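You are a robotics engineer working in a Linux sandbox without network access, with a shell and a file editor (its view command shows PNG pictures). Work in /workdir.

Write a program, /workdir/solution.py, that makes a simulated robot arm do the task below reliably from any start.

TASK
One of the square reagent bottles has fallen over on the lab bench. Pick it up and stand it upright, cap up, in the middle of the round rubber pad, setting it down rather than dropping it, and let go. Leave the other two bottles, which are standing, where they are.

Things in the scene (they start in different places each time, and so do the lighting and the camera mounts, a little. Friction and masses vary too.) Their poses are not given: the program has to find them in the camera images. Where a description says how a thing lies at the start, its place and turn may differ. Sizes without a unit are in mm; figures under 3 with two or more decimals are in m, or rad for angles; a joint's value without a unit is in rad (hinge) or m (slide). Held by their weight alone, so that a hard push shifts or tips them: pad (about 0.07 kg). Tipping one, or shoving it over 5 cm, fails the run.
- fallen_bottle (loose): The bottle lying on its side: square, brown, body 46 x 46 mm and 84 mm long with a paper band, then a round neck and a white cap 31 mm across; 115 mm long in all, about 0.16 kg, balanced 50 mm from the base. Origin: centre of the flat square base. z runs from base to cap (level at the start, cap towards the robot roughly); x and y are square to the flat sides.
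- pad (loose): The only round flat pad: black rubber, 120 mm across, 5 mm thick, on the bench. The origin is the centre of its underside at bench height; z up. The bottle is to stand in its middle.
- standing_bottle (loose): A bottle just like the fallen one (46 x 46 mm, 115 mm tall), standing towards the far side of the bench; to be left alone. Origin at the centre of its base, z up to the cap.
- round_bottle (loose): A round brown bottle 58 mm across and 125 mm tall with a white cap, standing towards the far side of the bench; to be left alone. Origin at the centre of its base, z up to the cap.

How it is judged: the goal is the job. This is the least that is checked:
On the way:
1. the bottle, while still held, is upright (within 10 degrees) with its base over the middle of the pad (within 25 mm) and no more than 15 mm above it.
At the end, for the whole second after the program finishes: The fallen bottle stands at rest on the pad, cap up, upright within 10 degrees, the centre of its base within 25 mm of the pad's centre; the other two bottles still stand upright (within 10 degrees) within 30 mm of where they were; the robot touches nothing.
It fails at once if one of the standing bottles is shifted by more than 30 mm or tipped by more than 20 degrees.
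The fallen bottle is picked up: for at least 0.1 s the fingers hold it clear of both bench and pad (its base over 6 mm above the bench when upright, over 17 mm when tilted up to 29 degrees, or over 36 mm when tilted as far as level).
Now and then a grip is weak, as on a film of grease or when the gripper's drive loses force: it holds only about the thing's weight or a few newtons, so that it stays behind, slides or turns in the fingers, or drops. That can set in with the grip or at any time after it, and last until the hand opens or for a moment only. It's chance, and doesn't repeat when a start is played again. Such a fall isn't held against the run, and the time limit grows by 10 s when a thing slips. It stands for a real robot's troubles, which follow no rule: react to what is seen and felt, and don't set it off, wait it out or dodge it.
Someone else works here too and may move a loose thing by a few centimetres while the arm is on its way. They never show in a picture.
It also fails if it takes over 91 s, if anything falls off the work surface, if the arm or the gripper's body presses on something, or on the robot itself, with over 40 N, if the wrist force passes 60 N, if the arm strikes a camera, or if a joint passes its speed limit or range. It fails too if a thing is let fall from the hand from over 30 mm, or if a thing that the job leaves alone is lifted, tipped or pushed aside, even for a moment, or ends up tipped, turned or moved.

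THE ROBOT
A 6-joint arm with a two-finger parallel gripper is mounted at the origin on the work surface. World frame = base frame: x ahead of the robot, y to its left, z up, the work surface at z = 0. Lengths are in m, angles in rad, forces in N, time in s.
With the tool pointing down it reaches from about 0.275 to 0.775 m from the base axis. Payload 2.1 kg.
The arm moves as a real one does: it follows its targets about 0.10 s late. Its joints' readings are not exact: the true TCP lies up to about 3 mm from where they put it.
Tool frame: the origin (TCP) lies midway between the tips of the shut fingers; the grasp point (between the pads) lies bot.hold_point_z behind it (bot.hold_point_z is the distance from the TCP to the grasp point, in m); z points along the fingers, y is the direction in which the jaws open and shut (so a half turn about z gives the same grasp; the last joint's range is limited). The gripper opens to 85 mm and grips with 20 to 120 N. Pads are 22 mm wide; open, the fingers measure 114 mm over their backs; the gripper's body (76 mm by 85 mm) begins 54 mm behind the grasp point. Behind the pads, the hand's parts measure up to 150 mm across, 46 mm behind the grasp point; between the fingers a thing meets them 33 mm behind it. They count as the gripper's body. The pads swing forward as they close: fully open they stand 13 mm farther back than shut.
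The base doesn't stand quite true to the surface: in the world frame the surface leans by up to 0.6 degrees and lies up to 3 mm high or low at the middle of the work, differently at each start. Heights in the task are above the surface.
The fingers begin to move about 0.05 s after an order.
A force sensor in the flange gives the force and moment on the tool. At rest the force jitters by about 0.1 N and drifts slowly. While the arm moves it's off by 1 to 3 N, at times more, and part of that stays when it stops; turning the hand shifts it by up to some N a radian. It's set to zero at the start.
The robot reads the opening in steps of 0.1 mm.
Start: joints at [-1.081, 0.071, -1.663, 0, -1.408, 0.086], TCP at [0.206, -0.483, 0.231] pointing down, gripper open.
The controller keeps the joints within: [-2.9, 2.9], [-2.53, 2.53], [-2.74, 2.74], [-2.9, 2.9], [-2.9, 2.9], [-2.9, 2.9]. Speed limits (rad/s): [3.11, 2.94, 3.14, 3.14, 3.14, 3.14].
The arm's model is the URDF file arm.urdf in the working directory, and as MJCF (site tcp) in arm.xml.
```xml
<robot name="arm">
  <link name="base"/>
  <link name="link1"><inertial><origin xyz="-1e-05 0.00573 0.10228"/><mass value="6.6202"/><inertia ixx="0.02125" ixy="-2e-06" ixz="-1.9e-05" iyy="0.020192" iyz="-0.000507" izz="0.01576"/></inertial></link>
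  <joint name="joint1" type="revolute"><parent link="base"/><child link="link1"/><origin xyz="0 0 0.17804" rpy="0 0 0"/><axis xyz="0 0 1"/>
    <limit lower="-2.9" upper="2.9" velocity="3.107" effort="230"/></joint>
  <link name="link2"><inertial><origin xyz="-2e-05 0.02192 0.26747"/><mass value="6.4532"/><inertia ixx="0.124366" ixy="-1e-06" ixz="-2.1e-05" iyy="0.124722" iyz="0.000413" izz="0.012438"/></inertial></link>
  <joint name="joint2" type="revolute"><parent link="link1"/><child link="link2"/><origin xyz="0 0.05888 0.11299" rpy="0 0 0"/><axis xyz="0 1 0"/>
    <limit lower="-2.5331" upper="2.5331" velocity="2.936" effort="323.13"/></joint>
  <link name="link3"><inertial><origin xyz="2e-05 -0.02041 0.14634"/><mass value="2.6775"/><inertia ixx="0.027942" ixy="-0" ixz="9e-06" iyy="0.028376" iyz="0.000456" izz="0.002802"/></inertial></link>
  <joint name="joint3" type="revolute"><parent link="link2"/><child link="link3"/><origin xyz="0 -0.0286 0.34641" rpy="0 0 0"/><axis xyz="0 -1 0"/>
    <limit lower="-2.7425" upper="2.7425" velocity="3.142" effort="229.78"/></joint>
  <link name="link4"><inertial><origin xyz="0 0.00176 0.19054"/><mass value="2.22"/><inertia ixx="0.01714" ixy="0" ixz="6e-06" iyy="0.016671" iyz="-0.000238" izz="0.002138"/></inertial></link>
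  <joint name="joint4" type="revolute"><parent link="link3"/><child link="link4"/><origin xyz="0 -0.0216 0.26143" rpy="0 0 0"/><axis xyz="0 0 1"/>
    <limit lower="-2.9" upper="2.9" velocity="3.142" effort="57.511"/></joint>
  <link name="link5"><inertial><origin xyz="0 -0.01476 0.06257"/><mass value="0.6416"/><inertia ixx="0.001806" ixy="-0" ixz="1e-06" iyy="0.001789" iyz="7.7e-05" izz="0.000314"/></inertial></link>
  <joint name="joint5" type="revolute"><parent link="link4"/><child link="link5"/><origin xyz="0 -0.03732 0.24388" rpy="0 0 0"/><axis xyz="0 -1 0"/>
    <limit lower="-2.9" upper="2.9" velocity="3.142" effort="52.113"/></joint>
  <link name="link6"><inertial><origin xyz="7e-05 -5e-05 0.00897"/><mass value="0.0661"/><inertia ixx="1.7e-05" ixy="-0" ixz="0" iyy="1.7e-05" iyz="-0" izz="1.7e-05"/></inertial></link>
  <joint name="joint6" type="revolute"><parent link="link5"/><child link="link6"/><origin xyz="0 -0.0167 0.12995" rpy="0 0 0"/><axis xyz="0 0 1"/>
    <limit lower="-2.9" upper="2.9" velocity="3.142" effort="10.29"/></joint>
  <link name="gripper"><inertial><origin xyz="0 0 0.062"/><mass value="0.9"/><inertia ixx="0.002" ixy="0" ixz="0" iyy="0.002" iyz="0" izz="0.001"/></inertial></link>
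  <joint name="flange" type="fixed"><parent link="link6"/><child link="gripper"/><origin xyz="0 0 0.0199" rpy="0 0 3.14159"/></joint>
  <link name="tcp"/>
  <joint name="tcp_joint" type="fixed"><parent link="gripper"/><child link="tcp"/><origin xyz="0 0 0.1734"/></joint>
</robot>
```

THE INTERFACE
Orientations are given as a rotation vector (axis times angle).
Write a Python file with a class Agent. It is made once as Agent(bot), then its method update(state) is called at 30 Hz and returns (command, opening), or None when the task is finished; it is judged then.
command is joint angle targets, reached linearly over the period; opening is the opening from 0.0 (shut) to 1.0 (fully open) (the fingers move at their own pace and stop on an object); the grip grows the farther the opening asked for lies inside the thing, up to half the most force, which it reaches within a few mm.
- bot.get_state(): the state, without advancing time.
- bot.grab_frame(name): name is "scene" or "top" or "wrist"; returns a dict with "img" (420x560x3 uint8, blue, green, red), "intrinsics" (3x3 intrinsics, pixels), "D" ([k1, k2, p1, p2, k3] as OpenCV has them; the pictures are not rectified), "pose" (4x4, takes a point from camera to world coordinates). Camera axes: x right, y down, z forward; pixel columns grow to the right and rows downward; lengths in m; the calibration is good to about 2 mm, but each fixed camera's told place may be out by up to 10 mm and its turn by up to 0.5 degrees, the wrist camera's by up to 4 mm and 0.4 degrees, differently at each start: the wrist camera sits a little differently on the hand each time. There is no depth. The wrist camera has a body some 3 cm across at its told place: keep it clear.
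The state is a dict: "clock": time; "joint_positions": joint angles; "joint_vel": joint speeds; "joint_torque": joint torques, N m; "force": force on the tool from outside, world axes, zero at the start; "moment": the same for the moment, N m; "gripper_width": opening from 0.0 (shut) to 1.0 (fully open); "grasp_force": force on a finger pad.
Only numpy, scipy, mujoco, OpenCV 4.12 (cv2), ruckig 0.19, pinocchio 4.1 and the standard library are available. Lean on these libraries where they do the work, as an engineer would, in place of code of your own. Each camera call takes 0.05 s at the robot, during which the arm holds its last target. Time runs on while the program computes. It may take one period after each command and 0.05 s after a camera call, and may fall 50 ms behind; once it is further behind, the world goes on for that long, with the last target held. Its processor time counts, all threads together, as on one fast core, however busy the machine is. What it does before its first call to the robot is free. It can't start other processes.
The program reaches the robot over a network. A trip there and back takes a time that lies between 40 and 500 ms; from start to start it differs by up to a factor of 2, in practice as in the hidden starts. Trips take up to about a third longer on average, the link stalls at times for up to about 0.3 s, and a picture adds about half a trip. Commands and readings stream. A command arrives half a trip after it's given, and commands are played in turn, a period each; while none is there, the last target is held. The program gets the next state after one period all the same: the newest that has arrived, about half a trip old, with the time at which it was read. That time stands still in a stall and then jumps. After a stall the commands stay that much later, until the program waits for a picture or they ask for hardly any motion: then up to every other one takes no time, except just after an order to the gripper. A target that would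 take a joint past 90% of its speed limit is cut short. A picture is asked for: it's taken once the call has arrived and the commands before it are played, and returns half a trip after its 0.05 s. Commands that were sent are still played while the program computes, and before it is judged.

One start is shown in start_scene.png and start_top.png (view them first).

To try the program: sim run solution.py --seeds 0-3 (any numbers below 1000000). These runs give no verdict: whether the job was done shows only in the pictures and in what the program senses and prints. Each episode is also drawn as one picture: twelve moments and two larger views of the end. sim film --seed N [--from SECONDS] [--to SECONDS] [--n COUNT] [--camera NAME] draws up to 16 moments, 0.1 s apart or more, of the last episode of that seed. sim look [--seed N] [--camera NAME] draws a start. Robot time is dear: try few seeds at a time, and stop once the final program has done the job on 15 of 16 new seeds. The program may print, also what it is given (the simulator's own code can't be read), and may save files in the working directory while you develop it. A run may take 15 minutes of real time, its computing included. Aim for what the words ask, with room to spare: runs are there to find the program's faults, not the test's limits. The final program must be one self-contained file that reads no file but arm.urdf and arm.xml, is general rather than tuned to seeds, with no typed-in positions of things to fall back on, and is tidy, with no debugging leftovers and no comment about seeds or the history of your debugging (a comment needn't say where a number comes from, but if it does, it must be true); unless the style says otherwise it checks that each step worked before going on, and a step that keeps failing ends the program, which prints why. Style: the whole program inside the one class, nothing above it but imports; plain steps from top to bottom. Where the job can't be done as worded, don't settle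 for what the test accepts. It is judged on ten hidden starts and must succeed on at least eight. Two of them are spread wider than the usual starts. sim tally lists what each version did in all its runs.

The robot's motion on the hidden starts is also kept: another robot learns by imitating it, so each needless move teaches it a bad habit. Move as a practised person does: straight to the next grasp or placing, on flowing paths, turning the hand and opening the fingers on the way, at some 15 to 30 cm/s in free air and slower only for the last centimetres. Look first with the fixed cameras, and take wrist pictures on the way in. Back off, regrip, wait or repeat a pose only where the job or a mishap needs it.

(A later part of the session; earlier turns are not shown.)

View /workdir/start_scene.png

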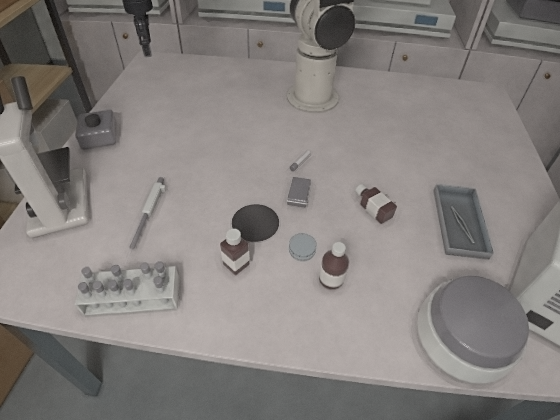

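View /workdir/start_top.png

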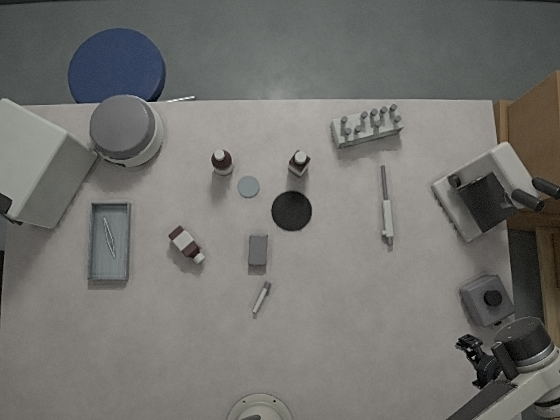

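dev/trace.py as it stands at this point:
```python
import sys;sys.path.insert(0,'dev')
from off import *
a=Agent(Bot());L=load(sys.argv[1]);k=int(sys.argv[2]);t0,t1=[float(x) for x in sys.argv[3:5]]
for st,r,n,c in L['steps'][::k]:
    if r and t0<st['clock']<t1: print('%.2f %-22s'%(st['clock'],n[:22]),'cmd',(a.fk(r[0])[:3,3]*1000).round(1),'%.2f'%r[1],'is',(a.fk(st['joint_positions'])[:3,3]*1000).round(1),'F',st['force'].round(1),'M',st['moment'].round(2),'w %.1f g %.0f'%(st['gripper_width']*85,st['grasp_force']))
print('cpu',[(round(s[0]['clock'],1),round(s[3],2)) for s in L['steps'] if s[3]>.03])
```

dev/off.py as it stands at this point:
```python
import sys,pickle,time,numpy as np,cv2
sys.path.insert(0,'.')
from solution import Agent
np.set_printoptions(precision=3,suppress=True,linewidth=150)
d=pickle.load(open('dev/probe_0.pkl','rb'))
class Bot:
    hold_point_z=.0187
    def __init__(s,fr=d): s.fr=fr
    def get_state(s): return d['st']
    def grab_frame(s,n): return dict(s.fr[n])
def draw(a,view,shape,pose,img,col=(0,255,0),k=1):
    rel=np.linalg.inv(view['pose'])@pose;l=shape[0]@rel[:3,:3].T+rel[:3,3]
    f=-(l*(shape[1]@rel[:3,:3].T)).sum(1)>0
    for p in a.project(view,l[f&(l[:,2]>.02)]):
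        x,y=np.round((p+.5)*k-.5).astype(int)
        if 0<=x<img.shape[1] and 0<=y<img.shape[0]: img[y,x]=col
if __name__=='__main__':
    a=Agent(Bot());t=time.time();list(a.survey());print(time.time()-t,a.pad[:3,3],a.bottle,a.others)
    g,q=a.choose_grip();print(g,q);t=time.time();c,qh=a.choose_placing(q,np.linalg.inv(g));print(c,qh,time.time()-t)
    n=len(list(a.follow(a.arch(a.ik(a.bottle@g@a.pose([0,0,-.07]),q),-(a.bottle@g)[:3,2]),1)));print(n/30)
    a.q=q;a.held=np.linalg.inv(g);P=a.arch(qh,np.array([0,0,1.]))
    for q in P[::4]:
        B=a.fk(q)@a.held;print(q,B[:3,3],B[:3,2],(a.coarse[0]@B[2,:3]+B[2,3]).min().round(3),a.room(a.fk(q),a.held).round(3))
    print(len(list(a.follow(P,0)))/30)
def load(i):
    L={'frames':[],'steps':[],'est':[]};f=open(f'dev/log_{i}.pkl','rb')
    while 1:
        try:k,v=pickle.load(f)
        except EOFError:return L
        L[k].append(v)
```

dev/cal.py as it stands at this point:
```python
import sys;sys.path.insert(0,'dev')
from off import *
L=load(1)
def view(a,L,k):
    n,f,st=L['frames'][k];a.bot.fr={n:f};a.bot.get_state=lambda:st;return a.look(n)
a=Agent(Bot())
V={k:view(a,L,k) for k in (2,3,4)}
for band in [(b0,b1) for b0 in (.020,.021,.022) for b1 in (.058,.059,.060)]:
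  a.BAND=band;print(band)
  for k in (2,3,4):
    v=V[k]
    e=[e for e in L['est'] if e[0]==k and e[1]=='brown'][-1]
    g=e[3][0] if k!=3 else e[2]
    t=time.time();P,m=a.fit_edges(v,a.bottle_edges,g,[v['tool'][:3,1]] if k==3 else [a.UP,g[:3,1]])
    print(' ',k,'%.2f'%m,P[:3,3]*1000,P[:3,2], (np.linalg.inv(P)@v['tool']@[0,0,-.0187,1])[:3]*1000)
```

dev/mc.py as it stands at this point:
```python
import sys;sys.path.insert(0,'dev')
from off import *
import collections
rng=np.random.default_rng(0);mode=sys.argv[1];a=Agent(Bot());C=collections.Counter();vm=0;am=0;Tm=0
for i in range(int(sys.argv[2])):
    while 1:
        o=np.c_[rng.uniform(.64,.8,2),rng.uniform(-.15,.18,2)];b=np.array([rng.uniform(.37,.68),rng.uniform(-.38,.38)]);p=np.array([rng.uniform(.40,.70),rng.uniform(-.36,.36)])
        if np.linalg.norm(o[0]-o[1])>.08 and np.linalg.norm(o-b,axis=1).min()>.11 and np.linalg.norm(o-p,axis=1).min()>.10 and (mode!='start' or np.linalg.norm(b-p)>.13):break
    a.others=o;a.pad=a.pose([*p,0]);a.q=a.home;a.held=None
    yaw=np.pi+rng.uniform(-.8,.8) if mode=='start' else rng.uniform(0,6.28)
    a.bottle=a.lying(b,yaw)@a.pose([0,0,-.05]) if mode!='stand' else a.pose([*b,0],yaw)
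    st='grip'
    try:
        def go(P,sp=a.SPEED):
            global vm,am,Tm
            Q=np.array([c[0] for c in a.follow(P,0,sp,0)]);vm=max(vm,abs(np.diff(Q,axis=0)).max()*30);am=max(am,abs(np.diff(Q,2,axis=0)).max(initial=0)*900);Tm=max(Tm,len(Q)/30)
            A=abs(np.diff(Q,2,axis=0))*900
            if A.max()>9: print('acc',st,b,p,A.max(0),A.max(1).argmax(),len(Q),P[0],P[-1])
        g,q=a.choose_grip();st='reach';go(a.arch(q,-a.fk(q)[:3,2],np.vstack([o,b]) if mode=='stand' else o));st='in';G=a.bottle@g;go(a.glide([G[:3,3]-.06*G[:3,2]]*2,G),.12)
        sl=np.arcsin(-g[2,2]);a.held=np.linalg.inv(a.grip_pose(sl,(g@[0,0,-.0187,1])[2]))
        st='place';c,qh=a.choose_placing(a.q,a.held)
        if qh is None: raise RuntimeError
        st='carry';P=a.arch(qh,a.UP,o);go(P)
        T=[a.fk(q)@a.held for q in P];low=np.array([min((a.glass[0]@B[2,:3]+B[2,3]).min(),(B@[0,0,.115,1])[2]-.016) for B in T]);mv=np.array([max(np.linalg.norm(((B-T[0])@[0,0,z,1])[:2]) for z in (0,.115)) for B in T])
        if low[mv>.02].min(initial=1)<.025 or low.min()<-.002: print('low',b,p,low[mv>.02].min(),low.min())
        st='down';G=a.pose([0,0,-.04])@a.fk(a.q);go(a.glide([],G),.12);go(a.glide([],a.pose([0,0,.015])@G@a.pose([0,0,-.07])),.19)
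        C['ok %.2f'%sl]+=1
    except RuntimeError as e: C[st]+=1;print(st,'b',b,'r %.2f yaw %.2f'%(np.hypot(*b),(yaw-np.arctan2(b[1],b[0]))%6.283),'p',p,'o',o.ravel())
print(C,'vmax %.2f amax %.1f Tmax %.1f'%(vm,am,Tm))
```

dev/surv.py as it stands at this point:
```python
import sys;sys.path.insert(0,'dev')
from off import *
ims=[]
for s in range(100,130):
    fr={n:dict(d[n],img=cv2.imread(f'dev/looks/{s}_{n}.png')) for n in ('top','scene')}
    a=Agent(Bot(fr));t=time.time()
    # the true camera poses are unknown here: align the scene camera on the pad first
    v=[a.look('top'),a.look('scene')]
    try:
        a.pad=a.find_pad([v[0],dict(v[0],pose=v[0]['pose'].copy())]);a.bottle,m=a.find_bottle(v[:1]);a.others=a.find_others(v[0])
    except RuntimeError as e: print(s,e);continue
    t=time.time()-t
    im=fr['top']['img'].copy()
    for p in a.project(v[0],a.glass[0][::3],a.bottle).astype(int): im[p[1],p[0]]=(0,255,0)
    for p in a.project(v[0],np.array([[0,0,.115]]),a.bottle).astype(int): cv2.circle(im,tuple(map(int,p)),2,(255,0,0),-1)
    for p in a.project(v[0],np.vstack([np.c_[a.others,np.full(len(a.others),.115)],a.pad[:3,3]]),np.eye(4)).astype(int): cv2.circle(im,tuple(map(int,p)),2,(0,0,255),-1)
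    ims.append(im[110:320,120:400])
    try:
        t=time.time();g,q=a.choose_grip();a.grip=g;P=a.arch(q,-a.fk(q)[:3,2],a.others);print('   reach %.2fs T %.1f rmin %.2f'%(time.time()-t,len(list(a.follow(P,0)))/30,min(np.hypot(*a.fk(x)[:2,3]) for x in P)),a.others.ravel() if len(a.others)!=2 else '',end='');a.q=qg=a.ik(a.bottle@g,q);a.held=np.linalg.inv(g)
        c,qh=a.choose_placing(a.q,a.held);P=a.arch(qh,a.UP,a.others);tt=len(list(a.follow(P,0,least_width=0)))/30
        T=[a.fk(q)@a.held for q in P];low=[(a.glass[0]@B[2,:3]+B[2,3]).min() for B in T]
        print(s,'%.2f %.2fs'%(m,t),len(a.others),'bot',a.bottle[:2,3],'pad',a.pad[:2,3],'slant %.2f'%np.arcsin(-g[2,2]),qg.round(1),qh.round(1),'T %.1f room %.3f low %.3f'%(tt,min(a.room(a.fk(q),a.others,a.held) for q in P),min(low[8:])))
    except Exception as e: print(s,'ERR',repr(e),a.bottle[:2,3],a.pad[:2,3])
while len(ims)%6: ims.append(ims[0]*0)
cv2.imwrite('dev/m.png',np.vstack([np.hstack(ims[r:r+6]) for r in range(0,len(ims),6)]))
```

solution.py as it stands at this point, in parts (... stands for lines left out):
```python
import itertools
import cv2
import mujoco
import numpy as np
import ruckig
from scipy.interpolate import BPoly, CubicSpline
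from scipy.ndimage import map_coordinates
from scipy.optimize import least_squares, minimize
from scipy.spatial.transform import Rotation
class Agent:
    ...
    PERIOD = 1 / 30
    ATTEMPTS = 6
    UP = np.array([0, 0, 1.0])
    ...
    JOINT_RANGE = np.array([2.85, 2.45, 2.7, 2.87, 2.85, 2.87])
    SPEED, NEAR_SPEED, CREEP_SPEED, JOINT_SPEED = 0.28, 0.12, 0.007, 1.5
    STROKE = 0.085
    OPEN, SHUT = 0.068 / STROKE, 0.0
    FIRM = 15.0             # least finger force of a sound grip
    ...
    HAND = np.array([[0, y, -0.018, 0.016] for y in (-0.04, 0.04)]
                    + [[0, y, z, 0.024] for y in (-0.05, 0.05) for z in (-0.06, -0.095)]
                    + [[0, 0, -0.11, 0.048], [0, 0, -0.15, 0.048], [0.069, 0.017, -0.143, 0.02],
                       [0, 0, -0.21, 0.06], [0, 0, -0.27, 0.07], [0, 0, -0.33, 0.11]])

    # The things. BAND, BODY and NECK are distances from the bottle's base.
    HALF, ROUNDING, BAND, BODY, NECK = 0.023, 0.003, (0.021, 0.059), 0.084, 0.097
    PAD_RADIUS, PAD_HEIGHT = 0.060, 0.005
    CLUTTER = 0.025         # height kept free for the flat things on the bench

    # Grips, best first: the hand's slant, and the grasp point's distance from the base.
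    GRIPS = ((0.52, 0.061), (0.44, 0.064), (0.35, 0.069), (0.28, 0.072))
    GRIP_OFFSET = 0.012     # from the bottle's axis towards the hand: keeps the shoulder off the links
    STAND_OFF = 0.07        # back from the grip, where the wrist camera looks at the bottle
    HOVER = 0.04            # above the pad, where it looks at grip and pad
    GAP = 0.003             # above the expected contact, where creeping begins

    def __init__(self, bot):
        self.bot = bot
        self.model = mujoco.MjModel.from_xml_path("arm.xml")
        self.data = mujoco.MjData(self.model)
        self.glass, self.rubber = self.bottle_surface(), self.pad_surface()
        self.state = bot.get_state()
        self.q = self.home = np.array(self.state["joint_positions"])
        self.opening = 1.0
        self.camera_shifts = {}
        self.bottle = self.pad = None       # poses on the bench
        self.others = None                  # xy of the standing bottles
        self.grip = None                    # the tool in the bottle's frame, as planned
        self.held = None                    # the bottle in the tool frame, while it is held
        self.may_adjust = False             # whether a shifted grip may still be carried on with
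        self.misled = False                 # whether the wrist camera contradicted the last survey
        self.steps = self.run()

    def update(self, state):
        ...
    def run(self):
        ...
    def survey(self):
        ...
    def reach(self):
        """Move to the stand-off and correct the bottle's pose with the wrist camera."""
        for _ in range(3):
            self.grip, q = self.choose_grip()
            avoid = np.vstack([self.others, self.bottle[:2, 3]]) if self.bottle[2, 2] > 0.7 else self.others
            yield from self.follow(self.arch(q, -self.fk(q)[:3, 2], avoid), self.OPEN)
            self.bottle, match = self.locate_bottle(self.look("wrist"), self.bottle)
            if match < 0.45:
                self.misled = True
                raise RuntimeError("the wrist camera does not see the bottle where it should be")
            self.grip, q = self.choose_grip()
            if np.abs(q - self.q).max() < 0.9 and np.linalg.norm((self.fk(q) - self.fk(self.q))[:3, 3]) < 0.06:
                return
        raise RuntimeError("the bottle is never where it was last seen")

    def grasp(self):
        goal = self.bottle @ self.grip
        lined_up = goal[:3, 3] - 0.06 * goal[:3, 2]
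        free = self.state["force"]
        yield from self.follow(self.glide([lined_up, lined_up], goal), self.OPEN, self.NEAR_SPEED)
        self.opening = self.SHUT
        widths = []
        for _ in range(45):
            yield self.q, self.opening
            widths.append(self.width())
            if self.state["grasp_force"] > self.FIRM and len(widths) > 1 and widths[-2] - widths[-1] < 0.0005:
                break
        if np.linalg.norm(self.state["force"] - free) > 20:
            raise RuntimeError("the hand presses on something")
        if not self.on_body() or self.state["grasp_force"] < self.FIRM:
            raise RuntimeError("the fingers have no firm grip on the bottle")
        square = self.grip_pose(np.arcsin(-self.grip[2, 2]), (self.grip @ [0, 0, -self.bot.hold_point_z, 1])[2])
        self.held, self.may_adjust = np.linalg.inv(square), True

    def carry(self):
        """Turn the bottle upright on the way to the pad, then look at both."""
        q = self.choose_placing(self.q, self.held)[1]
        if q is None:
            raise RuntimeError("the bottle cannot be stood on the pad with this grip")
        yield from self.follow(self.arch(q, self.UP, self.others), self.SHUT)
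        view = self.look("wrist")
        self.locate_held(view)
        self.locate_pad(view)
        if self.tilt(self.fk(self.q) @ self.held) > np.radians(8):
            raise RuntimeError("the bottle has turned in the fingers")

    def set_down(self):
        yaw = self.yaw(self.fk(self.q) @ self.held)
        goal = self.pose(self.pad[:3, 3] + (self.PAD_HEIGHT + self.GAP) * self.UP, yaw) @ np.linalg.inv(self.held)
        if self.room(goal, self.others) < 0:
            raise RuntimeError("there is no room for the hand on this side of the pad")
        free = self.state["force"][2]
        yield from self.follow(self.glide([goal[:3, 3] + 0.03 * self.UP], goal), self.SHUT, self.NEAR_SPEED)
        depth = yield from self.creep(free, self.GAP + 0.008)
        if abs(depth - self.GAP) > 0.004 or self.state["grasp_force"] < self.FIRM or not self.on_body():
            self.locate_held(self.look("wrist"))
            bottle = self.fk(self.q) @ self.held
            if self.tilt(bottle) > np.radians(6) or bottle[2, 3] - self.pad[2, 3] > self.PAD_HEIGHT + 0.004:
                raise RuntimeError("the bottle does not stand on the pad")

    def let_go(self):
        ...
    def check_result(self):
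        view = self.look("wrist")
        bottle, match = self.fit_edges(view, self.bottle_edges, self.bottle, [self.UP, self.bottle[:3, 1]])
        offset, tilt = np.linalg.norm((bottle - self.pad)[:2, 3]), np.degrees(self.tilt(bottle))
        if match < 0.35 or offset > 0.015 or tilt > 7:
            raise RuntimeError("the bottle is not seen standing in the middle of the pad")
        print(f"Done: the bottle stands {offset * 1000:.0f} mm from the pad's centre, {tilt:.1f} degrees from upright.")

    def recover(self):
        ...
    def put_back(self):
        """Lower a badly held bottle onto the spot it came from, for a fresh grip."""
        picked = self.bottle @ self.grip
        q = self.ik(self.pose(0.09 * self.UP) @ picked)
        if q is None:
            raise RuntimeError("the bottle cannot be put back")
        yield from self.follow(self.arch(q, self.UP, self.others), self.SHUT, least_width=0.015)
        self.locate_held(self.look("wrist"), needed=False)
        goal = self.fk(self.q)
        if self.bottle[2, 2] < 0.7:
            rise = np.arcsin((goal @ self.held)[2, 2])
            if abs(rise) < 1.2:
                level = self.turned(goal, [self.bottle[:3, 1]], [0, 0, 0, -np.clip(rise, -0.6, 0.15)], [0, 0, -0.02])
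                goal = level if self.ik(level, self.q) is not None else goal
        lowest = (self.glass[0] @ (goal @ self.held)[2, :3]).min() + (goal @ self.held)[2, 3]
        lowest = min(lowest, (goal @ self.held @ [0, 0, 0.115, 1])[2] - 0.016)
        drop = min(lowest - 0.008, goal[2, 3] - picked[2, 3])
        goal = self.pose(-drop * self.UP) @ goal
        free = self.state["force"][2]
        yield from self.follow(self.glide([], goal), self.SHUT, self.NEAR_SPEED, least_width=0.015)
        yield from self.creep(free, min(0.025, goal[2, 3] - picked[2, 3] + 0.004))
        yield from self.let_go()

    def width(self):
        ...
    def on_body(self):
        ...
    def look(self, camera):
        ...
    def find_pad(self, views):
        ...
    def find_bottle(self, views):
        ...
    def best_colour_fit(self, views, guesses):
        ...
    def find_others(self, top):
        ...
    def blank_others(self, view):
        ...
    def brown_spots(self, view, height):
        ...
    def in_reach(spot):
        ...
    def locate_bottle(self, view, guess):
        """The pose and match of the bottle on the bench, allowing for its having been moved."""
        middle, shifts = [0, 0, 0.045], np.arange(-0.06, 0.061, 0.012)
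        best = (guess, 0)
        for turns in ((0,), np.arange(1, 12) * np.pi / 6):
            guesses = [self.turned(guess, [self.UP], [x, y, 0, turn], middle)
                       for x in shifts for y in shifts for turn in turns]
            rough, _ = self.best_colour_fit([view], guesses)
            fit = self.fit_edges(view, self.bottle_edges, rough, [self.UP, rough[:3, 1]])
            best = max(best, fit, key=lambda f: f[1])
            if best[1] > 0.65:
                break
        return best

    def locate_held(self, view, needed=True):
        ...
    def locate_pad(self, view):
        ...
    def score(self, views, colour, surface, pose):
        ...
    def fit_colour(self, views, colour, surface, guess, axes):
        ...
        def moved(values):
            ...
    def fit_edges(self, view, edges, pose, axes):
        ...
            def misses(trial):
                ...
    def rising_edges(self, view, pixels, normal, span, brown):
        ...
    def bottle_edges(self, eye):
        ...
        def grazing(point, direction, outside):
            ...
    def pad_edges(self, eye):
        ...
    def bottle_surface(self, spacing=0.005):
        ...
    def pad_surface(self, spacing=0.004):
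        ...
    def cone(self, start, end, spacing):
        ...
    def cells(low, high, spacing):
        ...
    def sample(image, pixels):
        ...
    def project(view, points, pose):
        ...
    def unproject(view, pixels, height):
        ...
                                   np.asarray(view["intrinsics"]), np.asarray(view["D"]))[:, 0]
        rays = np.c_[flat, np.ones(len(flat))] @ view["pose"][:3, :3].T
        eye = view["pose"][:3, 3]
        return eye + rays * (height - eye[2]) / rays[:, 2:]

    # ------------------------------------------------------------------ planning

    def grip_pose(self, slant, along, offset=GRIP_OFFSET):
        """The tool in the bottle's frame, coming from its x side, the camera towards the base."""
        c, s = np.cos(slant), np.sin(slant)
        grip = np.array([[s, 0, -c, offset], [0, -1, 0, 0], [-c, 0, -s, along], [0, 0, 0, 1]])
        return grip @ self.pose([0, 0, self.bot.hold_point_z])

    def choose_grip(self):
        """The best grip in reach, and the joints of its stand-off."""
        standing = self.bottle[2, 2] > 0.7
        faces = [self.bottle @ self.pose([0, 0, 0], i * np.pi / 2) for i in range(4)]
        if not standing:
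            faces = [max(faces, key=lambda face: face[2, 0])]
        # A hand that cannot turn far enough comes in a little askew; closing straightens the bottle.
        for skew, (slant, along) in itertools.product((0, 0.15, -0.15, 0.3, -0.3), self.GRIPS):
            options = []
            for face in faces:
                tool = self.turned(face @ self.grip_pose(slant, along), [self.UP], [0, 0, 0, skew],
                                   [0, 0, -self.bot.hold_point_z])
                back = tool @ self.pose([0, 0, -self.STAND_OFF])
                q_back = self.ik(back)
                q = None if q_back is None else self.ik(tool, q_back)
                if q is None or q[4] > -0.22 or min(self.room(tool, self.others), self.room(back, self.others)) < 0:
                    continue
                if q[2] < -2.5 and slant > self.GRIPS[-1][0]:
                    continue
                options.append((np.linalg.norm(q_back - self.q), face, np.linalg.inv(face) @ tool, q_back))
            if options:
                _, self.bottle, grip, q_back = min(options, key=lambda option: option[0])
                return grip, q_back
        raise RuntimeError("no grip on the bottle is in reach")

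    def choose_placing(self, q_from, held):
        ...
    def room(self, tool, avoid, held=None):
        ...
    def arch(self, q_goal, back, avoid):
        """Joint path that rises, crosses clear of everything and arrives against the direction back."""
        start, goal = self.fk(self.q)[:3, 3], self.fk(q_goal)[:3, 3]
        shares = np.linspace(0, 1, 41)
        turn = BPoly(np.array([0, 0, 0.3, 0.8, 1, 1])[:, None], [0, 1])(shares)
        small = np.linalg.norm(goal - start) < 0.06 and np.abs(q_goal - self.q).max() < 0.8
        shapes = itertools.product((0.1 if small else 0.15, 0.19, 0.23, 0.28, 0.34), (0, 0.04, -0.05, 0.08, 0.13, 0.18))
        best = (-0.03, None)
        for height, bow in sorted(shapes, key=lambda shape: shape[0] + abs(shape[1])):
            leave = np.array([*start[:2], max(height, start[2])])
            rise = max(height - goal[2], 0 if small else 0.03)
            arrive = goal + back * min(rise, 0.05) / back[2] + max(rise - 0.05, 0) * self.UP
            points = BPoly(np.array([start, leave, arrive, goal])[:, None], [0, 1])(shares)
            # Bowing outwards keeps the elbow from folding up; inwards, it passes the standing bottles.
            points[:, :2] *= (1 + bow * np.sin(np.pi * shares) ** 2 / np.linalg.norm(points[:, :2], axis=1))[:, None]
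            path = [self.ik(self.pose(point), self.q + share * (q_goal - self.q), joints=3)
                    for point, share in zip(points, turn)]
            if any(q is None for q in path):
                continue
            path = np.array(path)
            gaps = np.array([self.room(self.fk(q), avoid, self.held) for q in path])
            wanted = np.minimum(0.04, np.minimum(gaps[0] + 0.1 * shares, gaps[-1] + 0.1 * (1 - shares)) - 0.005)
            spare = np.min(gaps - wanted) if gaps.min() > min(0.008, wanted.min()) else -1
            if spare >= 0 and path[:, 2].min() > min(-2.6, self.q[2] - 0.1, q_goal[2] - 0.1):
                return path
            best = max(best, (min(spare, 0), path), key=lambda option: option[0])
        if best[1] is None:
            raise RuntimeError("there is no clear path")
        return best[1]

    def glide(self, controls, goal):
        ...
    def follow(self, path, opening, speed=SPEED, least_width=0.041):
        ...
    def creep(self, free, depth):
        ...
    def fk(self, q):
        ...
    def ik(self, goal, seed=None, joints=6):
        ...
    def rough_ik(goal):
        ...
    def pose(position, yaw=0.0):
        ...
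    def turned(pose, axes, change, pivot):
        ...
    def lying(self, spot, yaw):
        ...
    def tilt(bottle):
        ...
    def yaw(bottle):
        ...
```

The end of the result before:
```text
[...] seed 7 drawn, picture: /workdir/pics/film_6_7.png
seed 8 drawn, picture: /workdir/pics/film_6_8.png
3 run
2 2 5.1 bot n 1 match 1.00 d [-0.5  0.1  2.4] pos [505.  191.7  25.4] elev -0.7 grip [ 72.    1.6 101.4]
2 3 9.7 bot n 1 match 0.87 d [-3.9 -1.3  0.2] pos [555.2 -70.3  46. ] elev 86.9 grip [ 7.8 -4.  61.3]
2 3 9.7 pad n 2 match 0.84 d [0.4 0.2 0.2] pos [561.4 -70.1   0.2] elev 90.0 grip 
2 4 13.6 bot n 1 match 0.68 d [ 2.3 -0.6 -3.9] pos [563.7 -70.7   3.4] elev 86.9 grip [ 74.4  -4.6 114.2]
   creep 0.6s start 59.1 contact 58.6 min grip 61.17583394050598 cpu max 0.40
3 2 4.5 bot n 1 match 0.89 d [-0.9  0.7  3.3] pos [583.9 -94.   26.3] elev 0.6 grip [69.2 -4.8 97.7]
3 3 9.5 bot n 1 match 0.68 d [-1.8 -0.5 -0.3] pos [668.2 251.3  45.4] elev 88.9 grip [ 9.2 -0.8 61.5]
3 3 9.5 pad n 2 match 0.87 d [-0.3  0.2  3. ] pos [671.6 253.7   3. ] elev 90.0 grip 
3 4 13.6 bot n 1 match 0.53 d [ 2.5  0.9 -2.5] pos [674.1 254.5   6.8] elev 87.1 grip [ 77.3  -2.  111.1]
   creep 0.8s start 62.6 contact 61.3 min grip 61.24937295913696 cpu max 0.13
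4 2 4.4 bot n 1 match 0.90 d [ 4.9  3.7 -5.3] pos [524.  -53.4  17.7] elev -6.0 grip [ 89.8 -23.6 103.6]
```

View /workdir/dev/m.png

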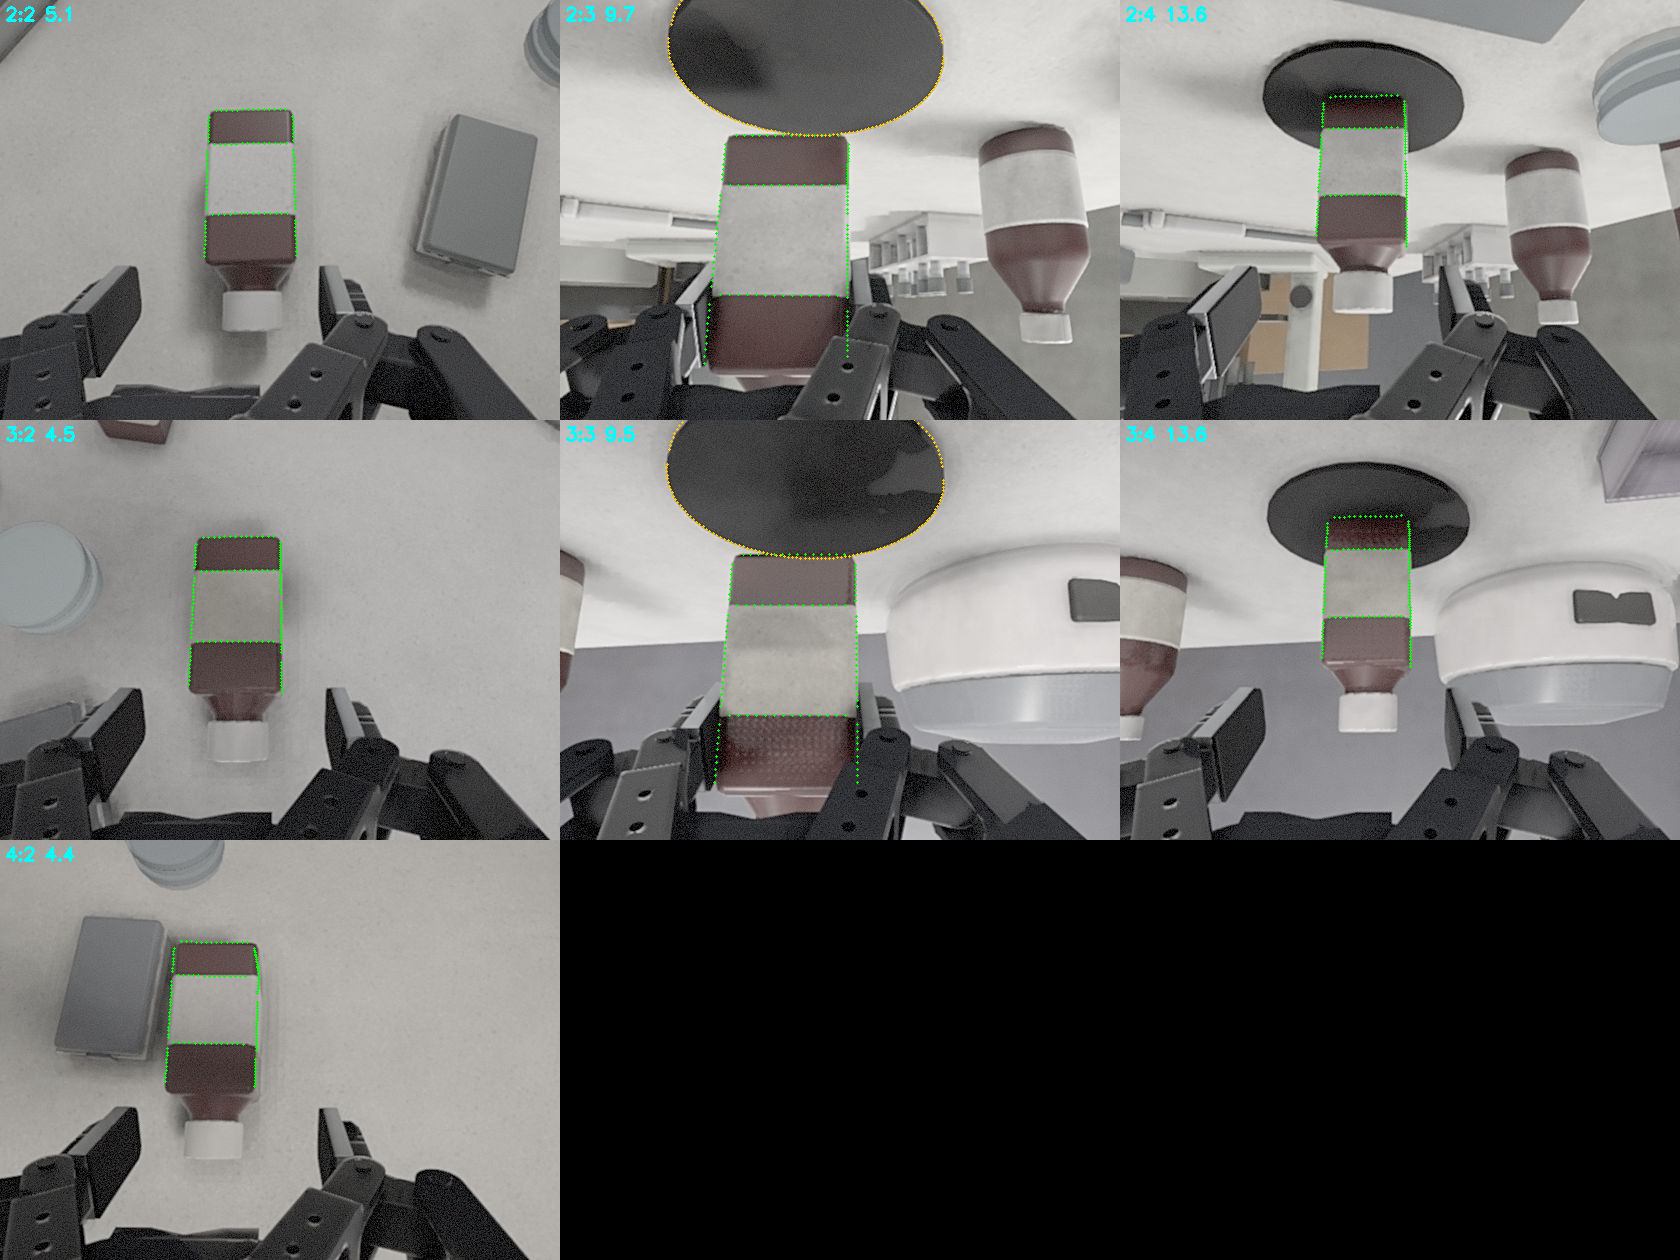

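```bash
cd /workdir; python3 dev/trace.py 4 2 5 99; python3 -c "
import sys;sys.path.insert(0,'dev')
from off import *
g=lambda i:np.clip(255*(i/255.)**.7,0,255).astype(np.uint8)
L=load(4);a=cv2.resize(g(L['frames'][2][1]['img'][60:280,40:280]),None,fx=4,fy=4,interpolation=cv2.INTER_CUBIC)
b=cv2.resize(g(L['frames'][1][1]['img'][130:277,180:340]),(960,880),interpolation=cv2.INTER_CUBIC)
cv2.imwrite('dev/m.png',np.hstack([a,b]))
"
```

View /workdir/dev/m.png

View /workdir/pics/film_6_8.png

```text
5.08 grasp/follow           cmd [442.6 -71.4  52.9] 0.80 is [428.1 -94.7  79.8] F [4.3 0.5 1.1] M [-0.07  0.28 -0.05] w 68.0 g 0
5.13 grasp/follow           cmd [446.9 -69.2  46.6] 0.80 is [428.6 -93.9  78.9] F [4.5 0.3 1.1] M [-0.07  0.29 -0.06] w 68.0 g 0
5.20 grasp/follow           cmd [451.3 -67.6  40.2] 0.80 is [428.9 -92.2  77. ] F [4.4 0.5 1.3] M [-0.06  0.31 -0.05] w 68.0 g 0
5.27 grasp/follow           cmd [455.8 -66.4  33.8] 0.80 is [430.  -89.8  74.8] F [4.1 0.8 0.8] M [-0.06  0.31 -0.04] w 68.0 g 0
5.34 grasp/follow           cmd [460.2 -65.4  27.5] 0.80 is [432.  -86.   71.4] F [3.3 0.3 0.9] M [-0.06  0.32 -0.04] w 68.0 g 0
5.41 grasp/follow           cmd [464.2 -64.6  21.9] 0.80 is [434.4 -81.8  67.8] F [ 4.5 -0.4  1.3] M [-0.05  0.34 -0.04] w 68.0 g 0
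5.47 grasp/follow           cmd [467.6 -64.   17.1] 0.80 is [437.5 -77.4  63.5] F [4.4 0.1 0.4] M [-0.05  0.34 -0.04] w 68.0 g 0
5.53 grasp/follow           cmd [470.2 -63.5  13.3] 0.80 is [440.1 -74.3  59.7] F [ 4.3 -0.3  0.3] M [-0.05  0.34 -0.02] w 68.0 g 0
5.59 grasp/follow           cmd [472.1 -63.1  10.7] 0.80 is [443.8 -71.   53.6] F [3.6 0.5 1.2] M [-0.05  0.35 -0.04] w 68.0 g 0
5.67 grasp/follow           cmd [473.3 -62.9   9.1] 0.80 is [447.8 -68.2  45.6] F [ 2.6 -0.4 -0.4] M [-0.05  0.36 -0.02] w 68.0 g 0
5.71 grasp/follow           cmd [473.8 -62.8   8.3] 0.80 is [450.3 -67.2  41.3] F [3.8 0.1 0.2] M [-0.06  0.37 -0.03] w 68.0 g 0
5.76 grasp/follow           cmd [473.9 -62.8   8.1] 0.80 is [453.6 -66.2  36.2] F [4.  0.2 0.9] M [-0.05  0.36 -0.03] w 68.0 g 0
5.86 grasp/follow           cmd [473.9 -62.8   8.1] 0.80 is [459.8 -64.7  26.4] F [5.  0.2 1.3] M [-0.05  0.35 -0.04] w 68.0 g 0
5.94 grasp                  cmd [473.9 -62.8   8.1] 0.00 is [462.8 -63.9  19.8] F [ 1.2 -0.3  8.4] M [0.27 0.02 0.01] w 68.0 g 4
cpu [(0.0, 0.15), (3.6, 0.07)]
```

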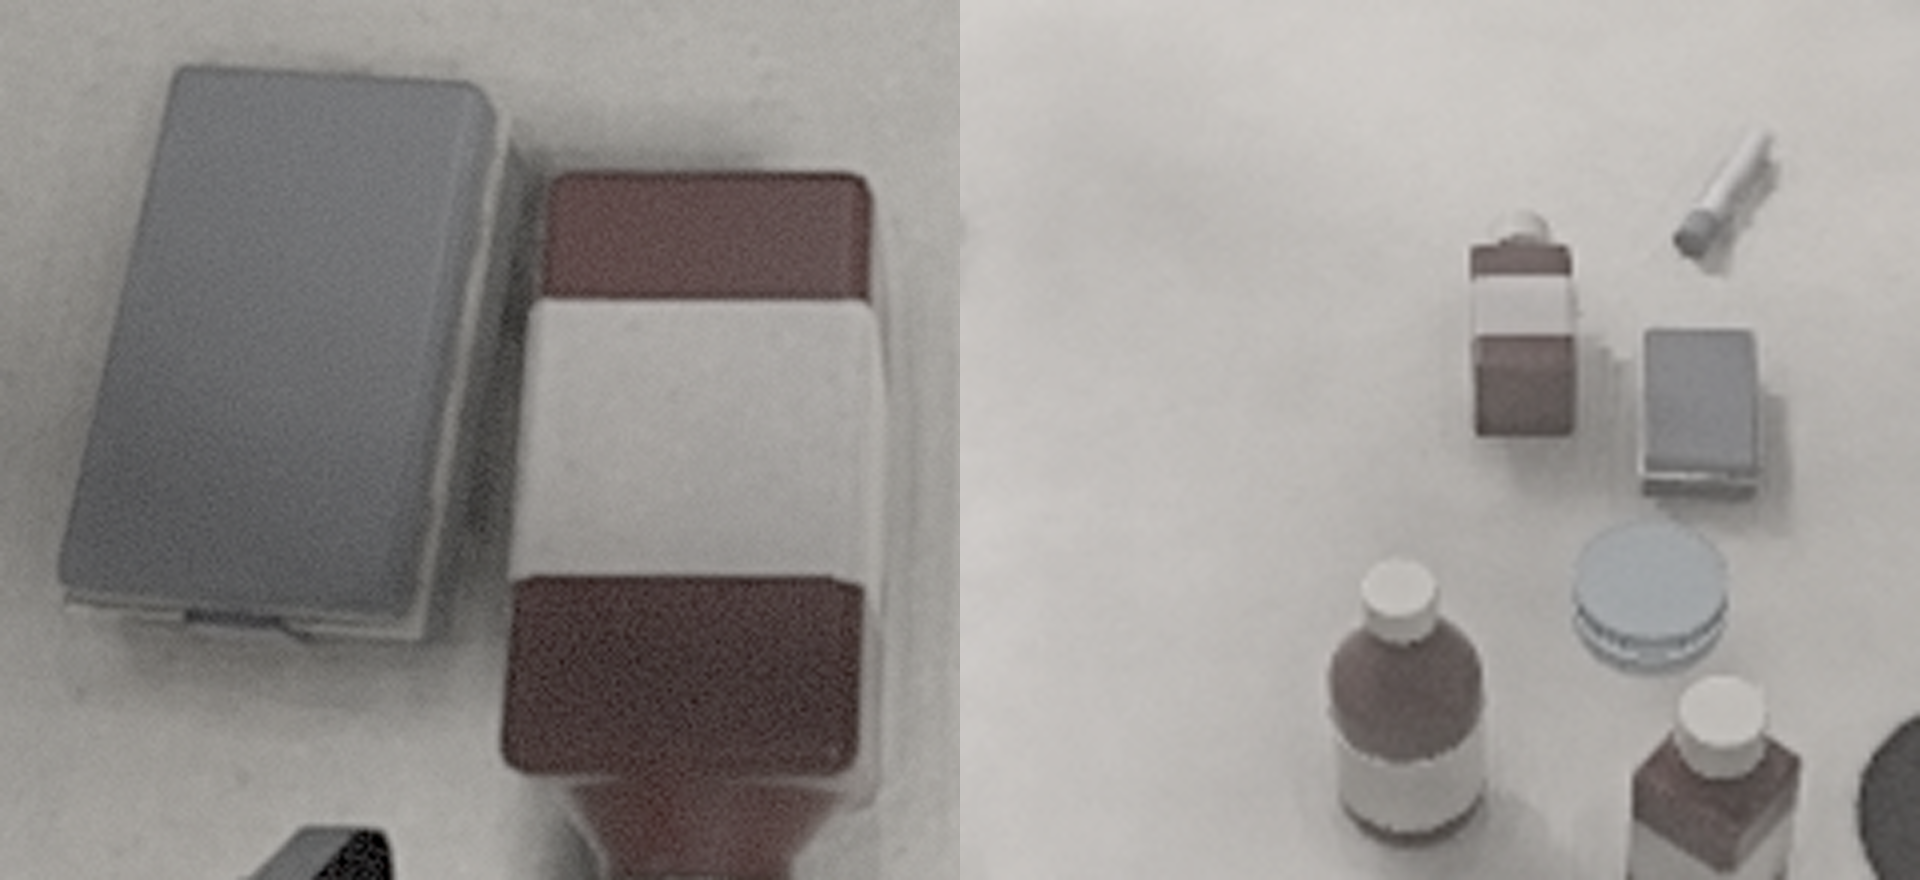

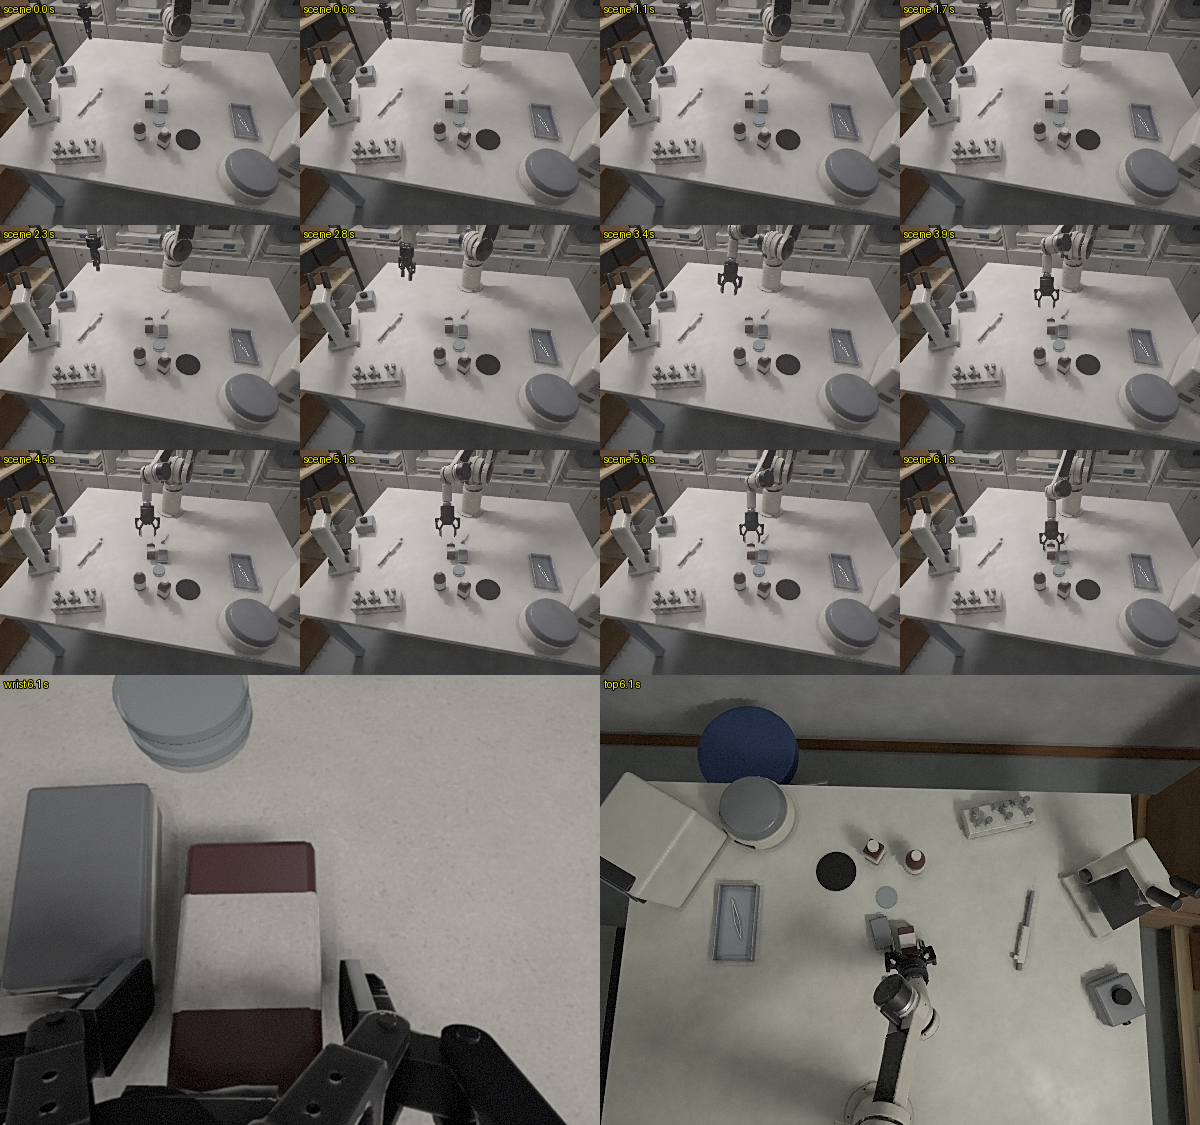

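```bash
cd /workdir; python3 - <<'E'
s=open('solution.py').read()
def rep(a,b):
    global s
    assert s.count(a)==1,a
    s=s.replace(a,b)
rep("CLUTTER = 0.025 ","CLUTTER = 0.028 ")
rep('''    GRIPS = ((0.52, 0.061), (0.44, 0.064), (0.35, 0.069), (0.28, 0.072))
    GRIP_OFFSET = 0.012     # from the bottle's axis towards the hand: keeps the shoulder off the links
''','''    GRIPS = ((0.52, 0.060), (0.44, 0.064), (0.35, 0.070), (0.28, 0.076))
    # The grasp point's distance from the bottle's axis. The deep grip keeps the bottle's shoulder
    # off the finger links; the shallow one keeps the fingertips above flat things beside it.
    DEEP, SHALLOW = 0.012, 0.024
''')
rep("GAP = 0.003 ","GAP = 0.005 ")
rep('''            self.grip, q = self.choose_grip()
            avoid''','''            self.grip, q = self.choose_grip(self.DEEP)
            avoid''')
rep('''            self.bottle, match = self.locate_bottle(self.look("wrist"), self.bottle)
''','''            view = self.look("wrist")
            self.bottle, match = self.locate_bottle(view, self.bottle)
''')
rep('''            self.grip, q = self.choose_grip()
            if np''','''            self.grip, q = self.choose_grip(self.SHALLOW if self.crowded(view) else self.DEEP)
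            if np''')
rep('''        square = self.grip_pose(np.arcsin(-self.grip[2, 2]), (self.grip @ [0, 0, -self.bot.hold_point_z, 1])[2])
        self.held, self.may_adjust = np.linalg.inv(square), True
''','''        offset, _, along, _ = self.grip @ [0, 0, -self.bot.hold_point_z, 1]
        squared = self.grip_pose(np.arctan2(-self.grip[2, 2], np.hypot(*self.grip[:2, 2])), along, offset)
        self.held, self.may_adjust = np.linalg.inv(squared), True
'''.replace("np.arctan2(-self.grip[2, 2], np.hypot(*self.grip[:2, 2]))","np.arcsin(np.hypot(*self.grip[:2, 0]))") if False else '''        self.held, self.may_adjust = np.linalg.inv(self.grip), True
''')
rep('''        goal = self.bottle @ self.grip
        lined_up''','''        goal = self.fk(self.q_grip)
        lined_up''')
rep('''            self.grip, q = self.choose_grip(self.DEEP)''','''            q = self.choose_grip(self.DEEP)''')
rep('''            self.grip, q = self.choose_grip(self.SHALLOW''','''            q = self.choose_grip(self.SHALLOW''')
rep('''        picked = self.bottle @ self.grip
''','''        picked = self.fk(self.q_grip)
''')
rep('''        self.grip = None                    # the tool in the bottle's frame, as planned
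''','''        self.grip = self.q_grip = None      # the planned grip: the tool in the bottle's frame, and its joints
''')
rep('''    def grip_pose(self, slant, along, offset=GRIP_OFFSET):''','''    def grip_pose(self, slant, along, offset):''')
rep('''    def choose_grip(self):
        """The best grip in reach, and the joints of its stand-off."""''','''    def choose_grip(self, offset):
        """Plan the best grip in reach. Gives the joints of its stand-off."""''')
rep('''            options = []
            for face in faces:
                tool = self.turned(face @ self.grip_pose(slant, along), [self.UP], [0, 0, 0, skew],
                                   [0, 0, -self.bot.hold_point_z])
''','''            grip, options = self.grip_pose(slant, along, offset), []
            for face in faces:
                tool = self.turned(face @ grip, [self.UP], [0, 0, 0, skew], [0, 0, -self.bot.hold_point_z])
''')
rep('''face, np.linalg.inv(face) @ tool, q_back))
            if options:
                _, self.bottle, grip, q_back = min(options, key=lambda option: option[0])
                return grip, q_back
''','''face, q, q_back))
            if options:
                _, self.bottle, self.q_grip, q_back = min(options, key=lambda option: option[0])
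                self.grip = grip
                return q_back
''')
rep("if abs(depth - self.GAP) > 0.004 or","if not -0.001 < depth < self.GAP + 0.003 or")
rep('''            fit = self.fit_edges(view, self.bottle_edges, rough, [self.UP, rough[:3, 1]])
            best = max(best, fit, key=lambda f: f[1])
            if best[1] > 0.65:
                break
        return best
''','''            # It is taken to be level unless that matches poorly, as when it has dropped onto something.
            for axes in ([self.UP], [self.UP, rough[:3, 1]]):
                best = max(best, self.fit_edges(view, self.bottle_edges, rough, axes), key=lambda fit: fit[1])
                if best[1] > 0.6:
                    return best
        return best

    def crowded(self, view):
        """Whether anything but plain bench shows where the fingertips go down beside a lying bottle."""
        if self.bottle[2, 2] > 0.7:
            return False
        strips = np.array([[0, side * y, z] for side in (-1, 1) for y in np.arange(0.034, 0.052, 0.001)
                           for z in np.arange(0.03, 0.086, 0.002)])
        pixels = self.project(view, strips, self.bottle)
        slope = np.hypot(*np.gradient(view["bright"]))
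        return (np.percentile(self.sample(slope, pixels), 98) > 0.03
                or np.percentile(self.sample(view["bright"], pixels), 5) < 0.62)
''')
rep("np.array([0, 0, 0.3, 0.8, 1, 1])","np.array([0, 0, 0, 0.45, 0.85, 1, 1])")
rep("np.array([start, leave, arrive, goal])","np.array([start, (start + leave) / 2, leave, arrive, goal])")
rep("np.sin(np.pi * shares) ** 2","np.sin(np.pi * shares ** 1.3) ** 2")
open('solution.py','w').write(s)
s=open('dev/mc.py').read()
s=s.replace("g,q=a.choose_grip();","q=a.choose_grip(rng.choice([.012,.024]));g=a.grip;").replace("G=a.bottle@g;","G=a.fk(a.q_grip);").replace("a.held=np.linalg.inv(a.grip_pose(sl,(g@[0,0,-.0187,1])[2]))","a.held=np.linalg.inv(g)").replace("mv>.02","mv>.006").replace("<.025 or","<.018 or")
open('dev/mc.py','w').write(s)
E
cat > dev/cal.py <<'E'
import sys;sys.path.insert(0,'dev')
from off import *
def view(a,L,k):
    n,f,st=L['frames'][k];a.bot.fr={n:f};a.bot.get_state=lambda:st;return a.look(n)
a=Agent(Bot())
D=[]
for i in (2,3,4):
    L=load(i)
    for e in L['est']:
        if e[1]=='bottle_edges': D.append((i,e[0],view(a,L,e[0]),e[2],e[4]))
for h in (.023,.0232):
 for band in [(.021,.059),(.0205,.059),(.021,.0595),(.0215,.0595),(.021,.0585),(.0205,.0585)]:
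  a.BAND=band;a.HALF=h;print(h,band,end=' ')
  for i,k,v,g,ax in D:
    P,m=a.fit_edges(v,a.bottle_edges,g,ax);print('| %d %.2f %5.1f %4.1f'%(k,m,np.degrees(np.arcsin(P[2,2])),P[2,3]*1e3),end='')
  print()
a=Agent(Bot())
for i,k,v,g,ax in D:
  if k==2:
    a.bottle,m=a.locate_bottle(v,g)
    strips = np.array([[0, side * y, z] for side in (-1, 1) for y in np.arange(0.034, 0.052, 0.001) for z in np.arange(0.03, 0.086, 0.002)]);px=a.project(v,strips,a.bottle)
    print(i,m,a.bottle[:3,3],np.percentile(a.sample(np.hypot(*np.gradient(v['bright'])),px),98),np.percentile(a.sample(v['bright'],px),5),a.crowded(v))
E
python3 dev/cal.py; python3 dev/mc.py start 200 | grep -v ^acc | tail -20
```

```text
0.023 (0.021, 0.059) | 2 1.00  -0.7 25.4| 3 0.87  86.9 46.0| 4 0.68  86.9  3.4| 2 0.89   0.6 26.3| 3 0.68  88.9 45.4| 4 0.53  87.1  6.8| 2 0.90  -6.0 17.7
0.023 (0.0205, 0.059) | 2 1.00  -0.8 25.2| 3 0.72  87.5 45.8| 4 0.67  88.3  4.0| 2 0.89   0.2 26.0| 3 0.67  86.4 43.5| 4 0.67  89.2  7.9| 2 0.95  -6.1 17.7
0.023 (0.021, 0.0595) | 2 1.00   0.2 24.6| 3 0.77  86.2 46.0| 4 0.67  88.2  3.4| 2 0.89   1.3 25.5| 3 0.65  89.7 44.4| 4 0.65  89.3  7.4| 2 0.95  -5.1 16.8
0.023 (0.0215, 0.0595) | 2 1.00   0.2 24.8| 3 0.85  86.1 45.9| 4 0.72  86.7  2.9| 2 0.89   1.3 25.6| 3 0.69  87.5 45.6| 4 0.57  88.2  7.2| 2 0.82  -5.2 16.7
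0.023 (0.021, 0.0585) | 2 1.00  -1.5 26.3| 3 0.74  86.6 46.7| 4 0.71  85.6  3.7| 2 0.90  -0.2 27.1| 3 0.58  89.4 45.7| 4 0.54  86.4  7.6| 2 0.85  -6.9 18.7
0.023 (0.0205, 0.0585) | 2 1.00  -1.5 26.2| 3 0.76  88.1 46.0| 4 0.70  86.5  3.8| 2 0.90  -0.5 27.0| 3 0.64  88.0 44.6| 4 0.54  88.5  8.5| 2 0.96  -6.8 18.7
0.0232 (0.021, 0.059) | 2 1.00  -1.5 24.4| 3 0.77  87.0 46.0| 4 0.73  85.8  2.5| 2 0.90  -0.1 25.3| 3 0.68  89.3 45.2| 4 0.55  86.2  6.1| 2 0.88  -6.9 16.8
0.0232 (0.0205, 0.059) | 2 1.00  -1.6 24.3| 3 0.73  87.8 45.6| 4 0.68  87.1  3.0| 2 0.90  -0.6 25.1| 3 0.65  86.8 43.6| 4 0.54  88.7  7.3| 2 0.93  -7.0 16.7
0.0232 (0.021, 0.0595) | 2 1.00  -0.7 23.5| 3 0.86  87.3 45.3| 4 0.70  87.1  2.4| 2 0.89   0.5 24.4| 3 0.65  89.5 44.2| 4 0.53  88.7  6.9| 2 0.95  -6.0 15.8
0.0232 (0.0215, 0.0595) | 2 1.00  -0.7 23.7| 3 0.74  86.2 45.8| 4 0.72  86.0  2.2| 2 0.89   0.5 24.4| 3 0.69  88.0 45.3| 4 0.57  87.5  6.6| 2 0.80  -6.1 15.8
0.0232 (0.021, 0.0585) | 2 1.00  -2.3 25.3| 3 0.65  87.5 46.3| 4 0.70  85.0  3.0| 2 0.88  -0.9 26.3| 3 0.56  89.7 45.6| 4 0.55  85.9  7.1| 2 0.80  -7.8 17.8
0.0232 (0.0205, 0.0585) | 2 1.00  -2.3 25.3| 3 0.76  89.0 45.5| 4 0.71  85.8  3.1| 2 0.90  -1.2 26.2| 3 0.64  88.9 45.9| 4 0.63  87.3  7.4| 2 0.87  -7.7 17.8
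2 1.0 [0.505 0.191 0.025] 0.028915161 0.76629674 False
3 0.9021739130434783 [ 0.584 -0.094  0.026] 0.019127002 0.75047207 False
4 0.8152173913043478 [ 0.519 -0.056  0.023] 0.059671685 0.3136045 True
Counter({'ok 0.52': 176, 'ok 0.35': 11, 'ok 0.28': 11, 'ok 0.44': 2}) vmax 1.49 amax 20.7 Tmax 4.2
```

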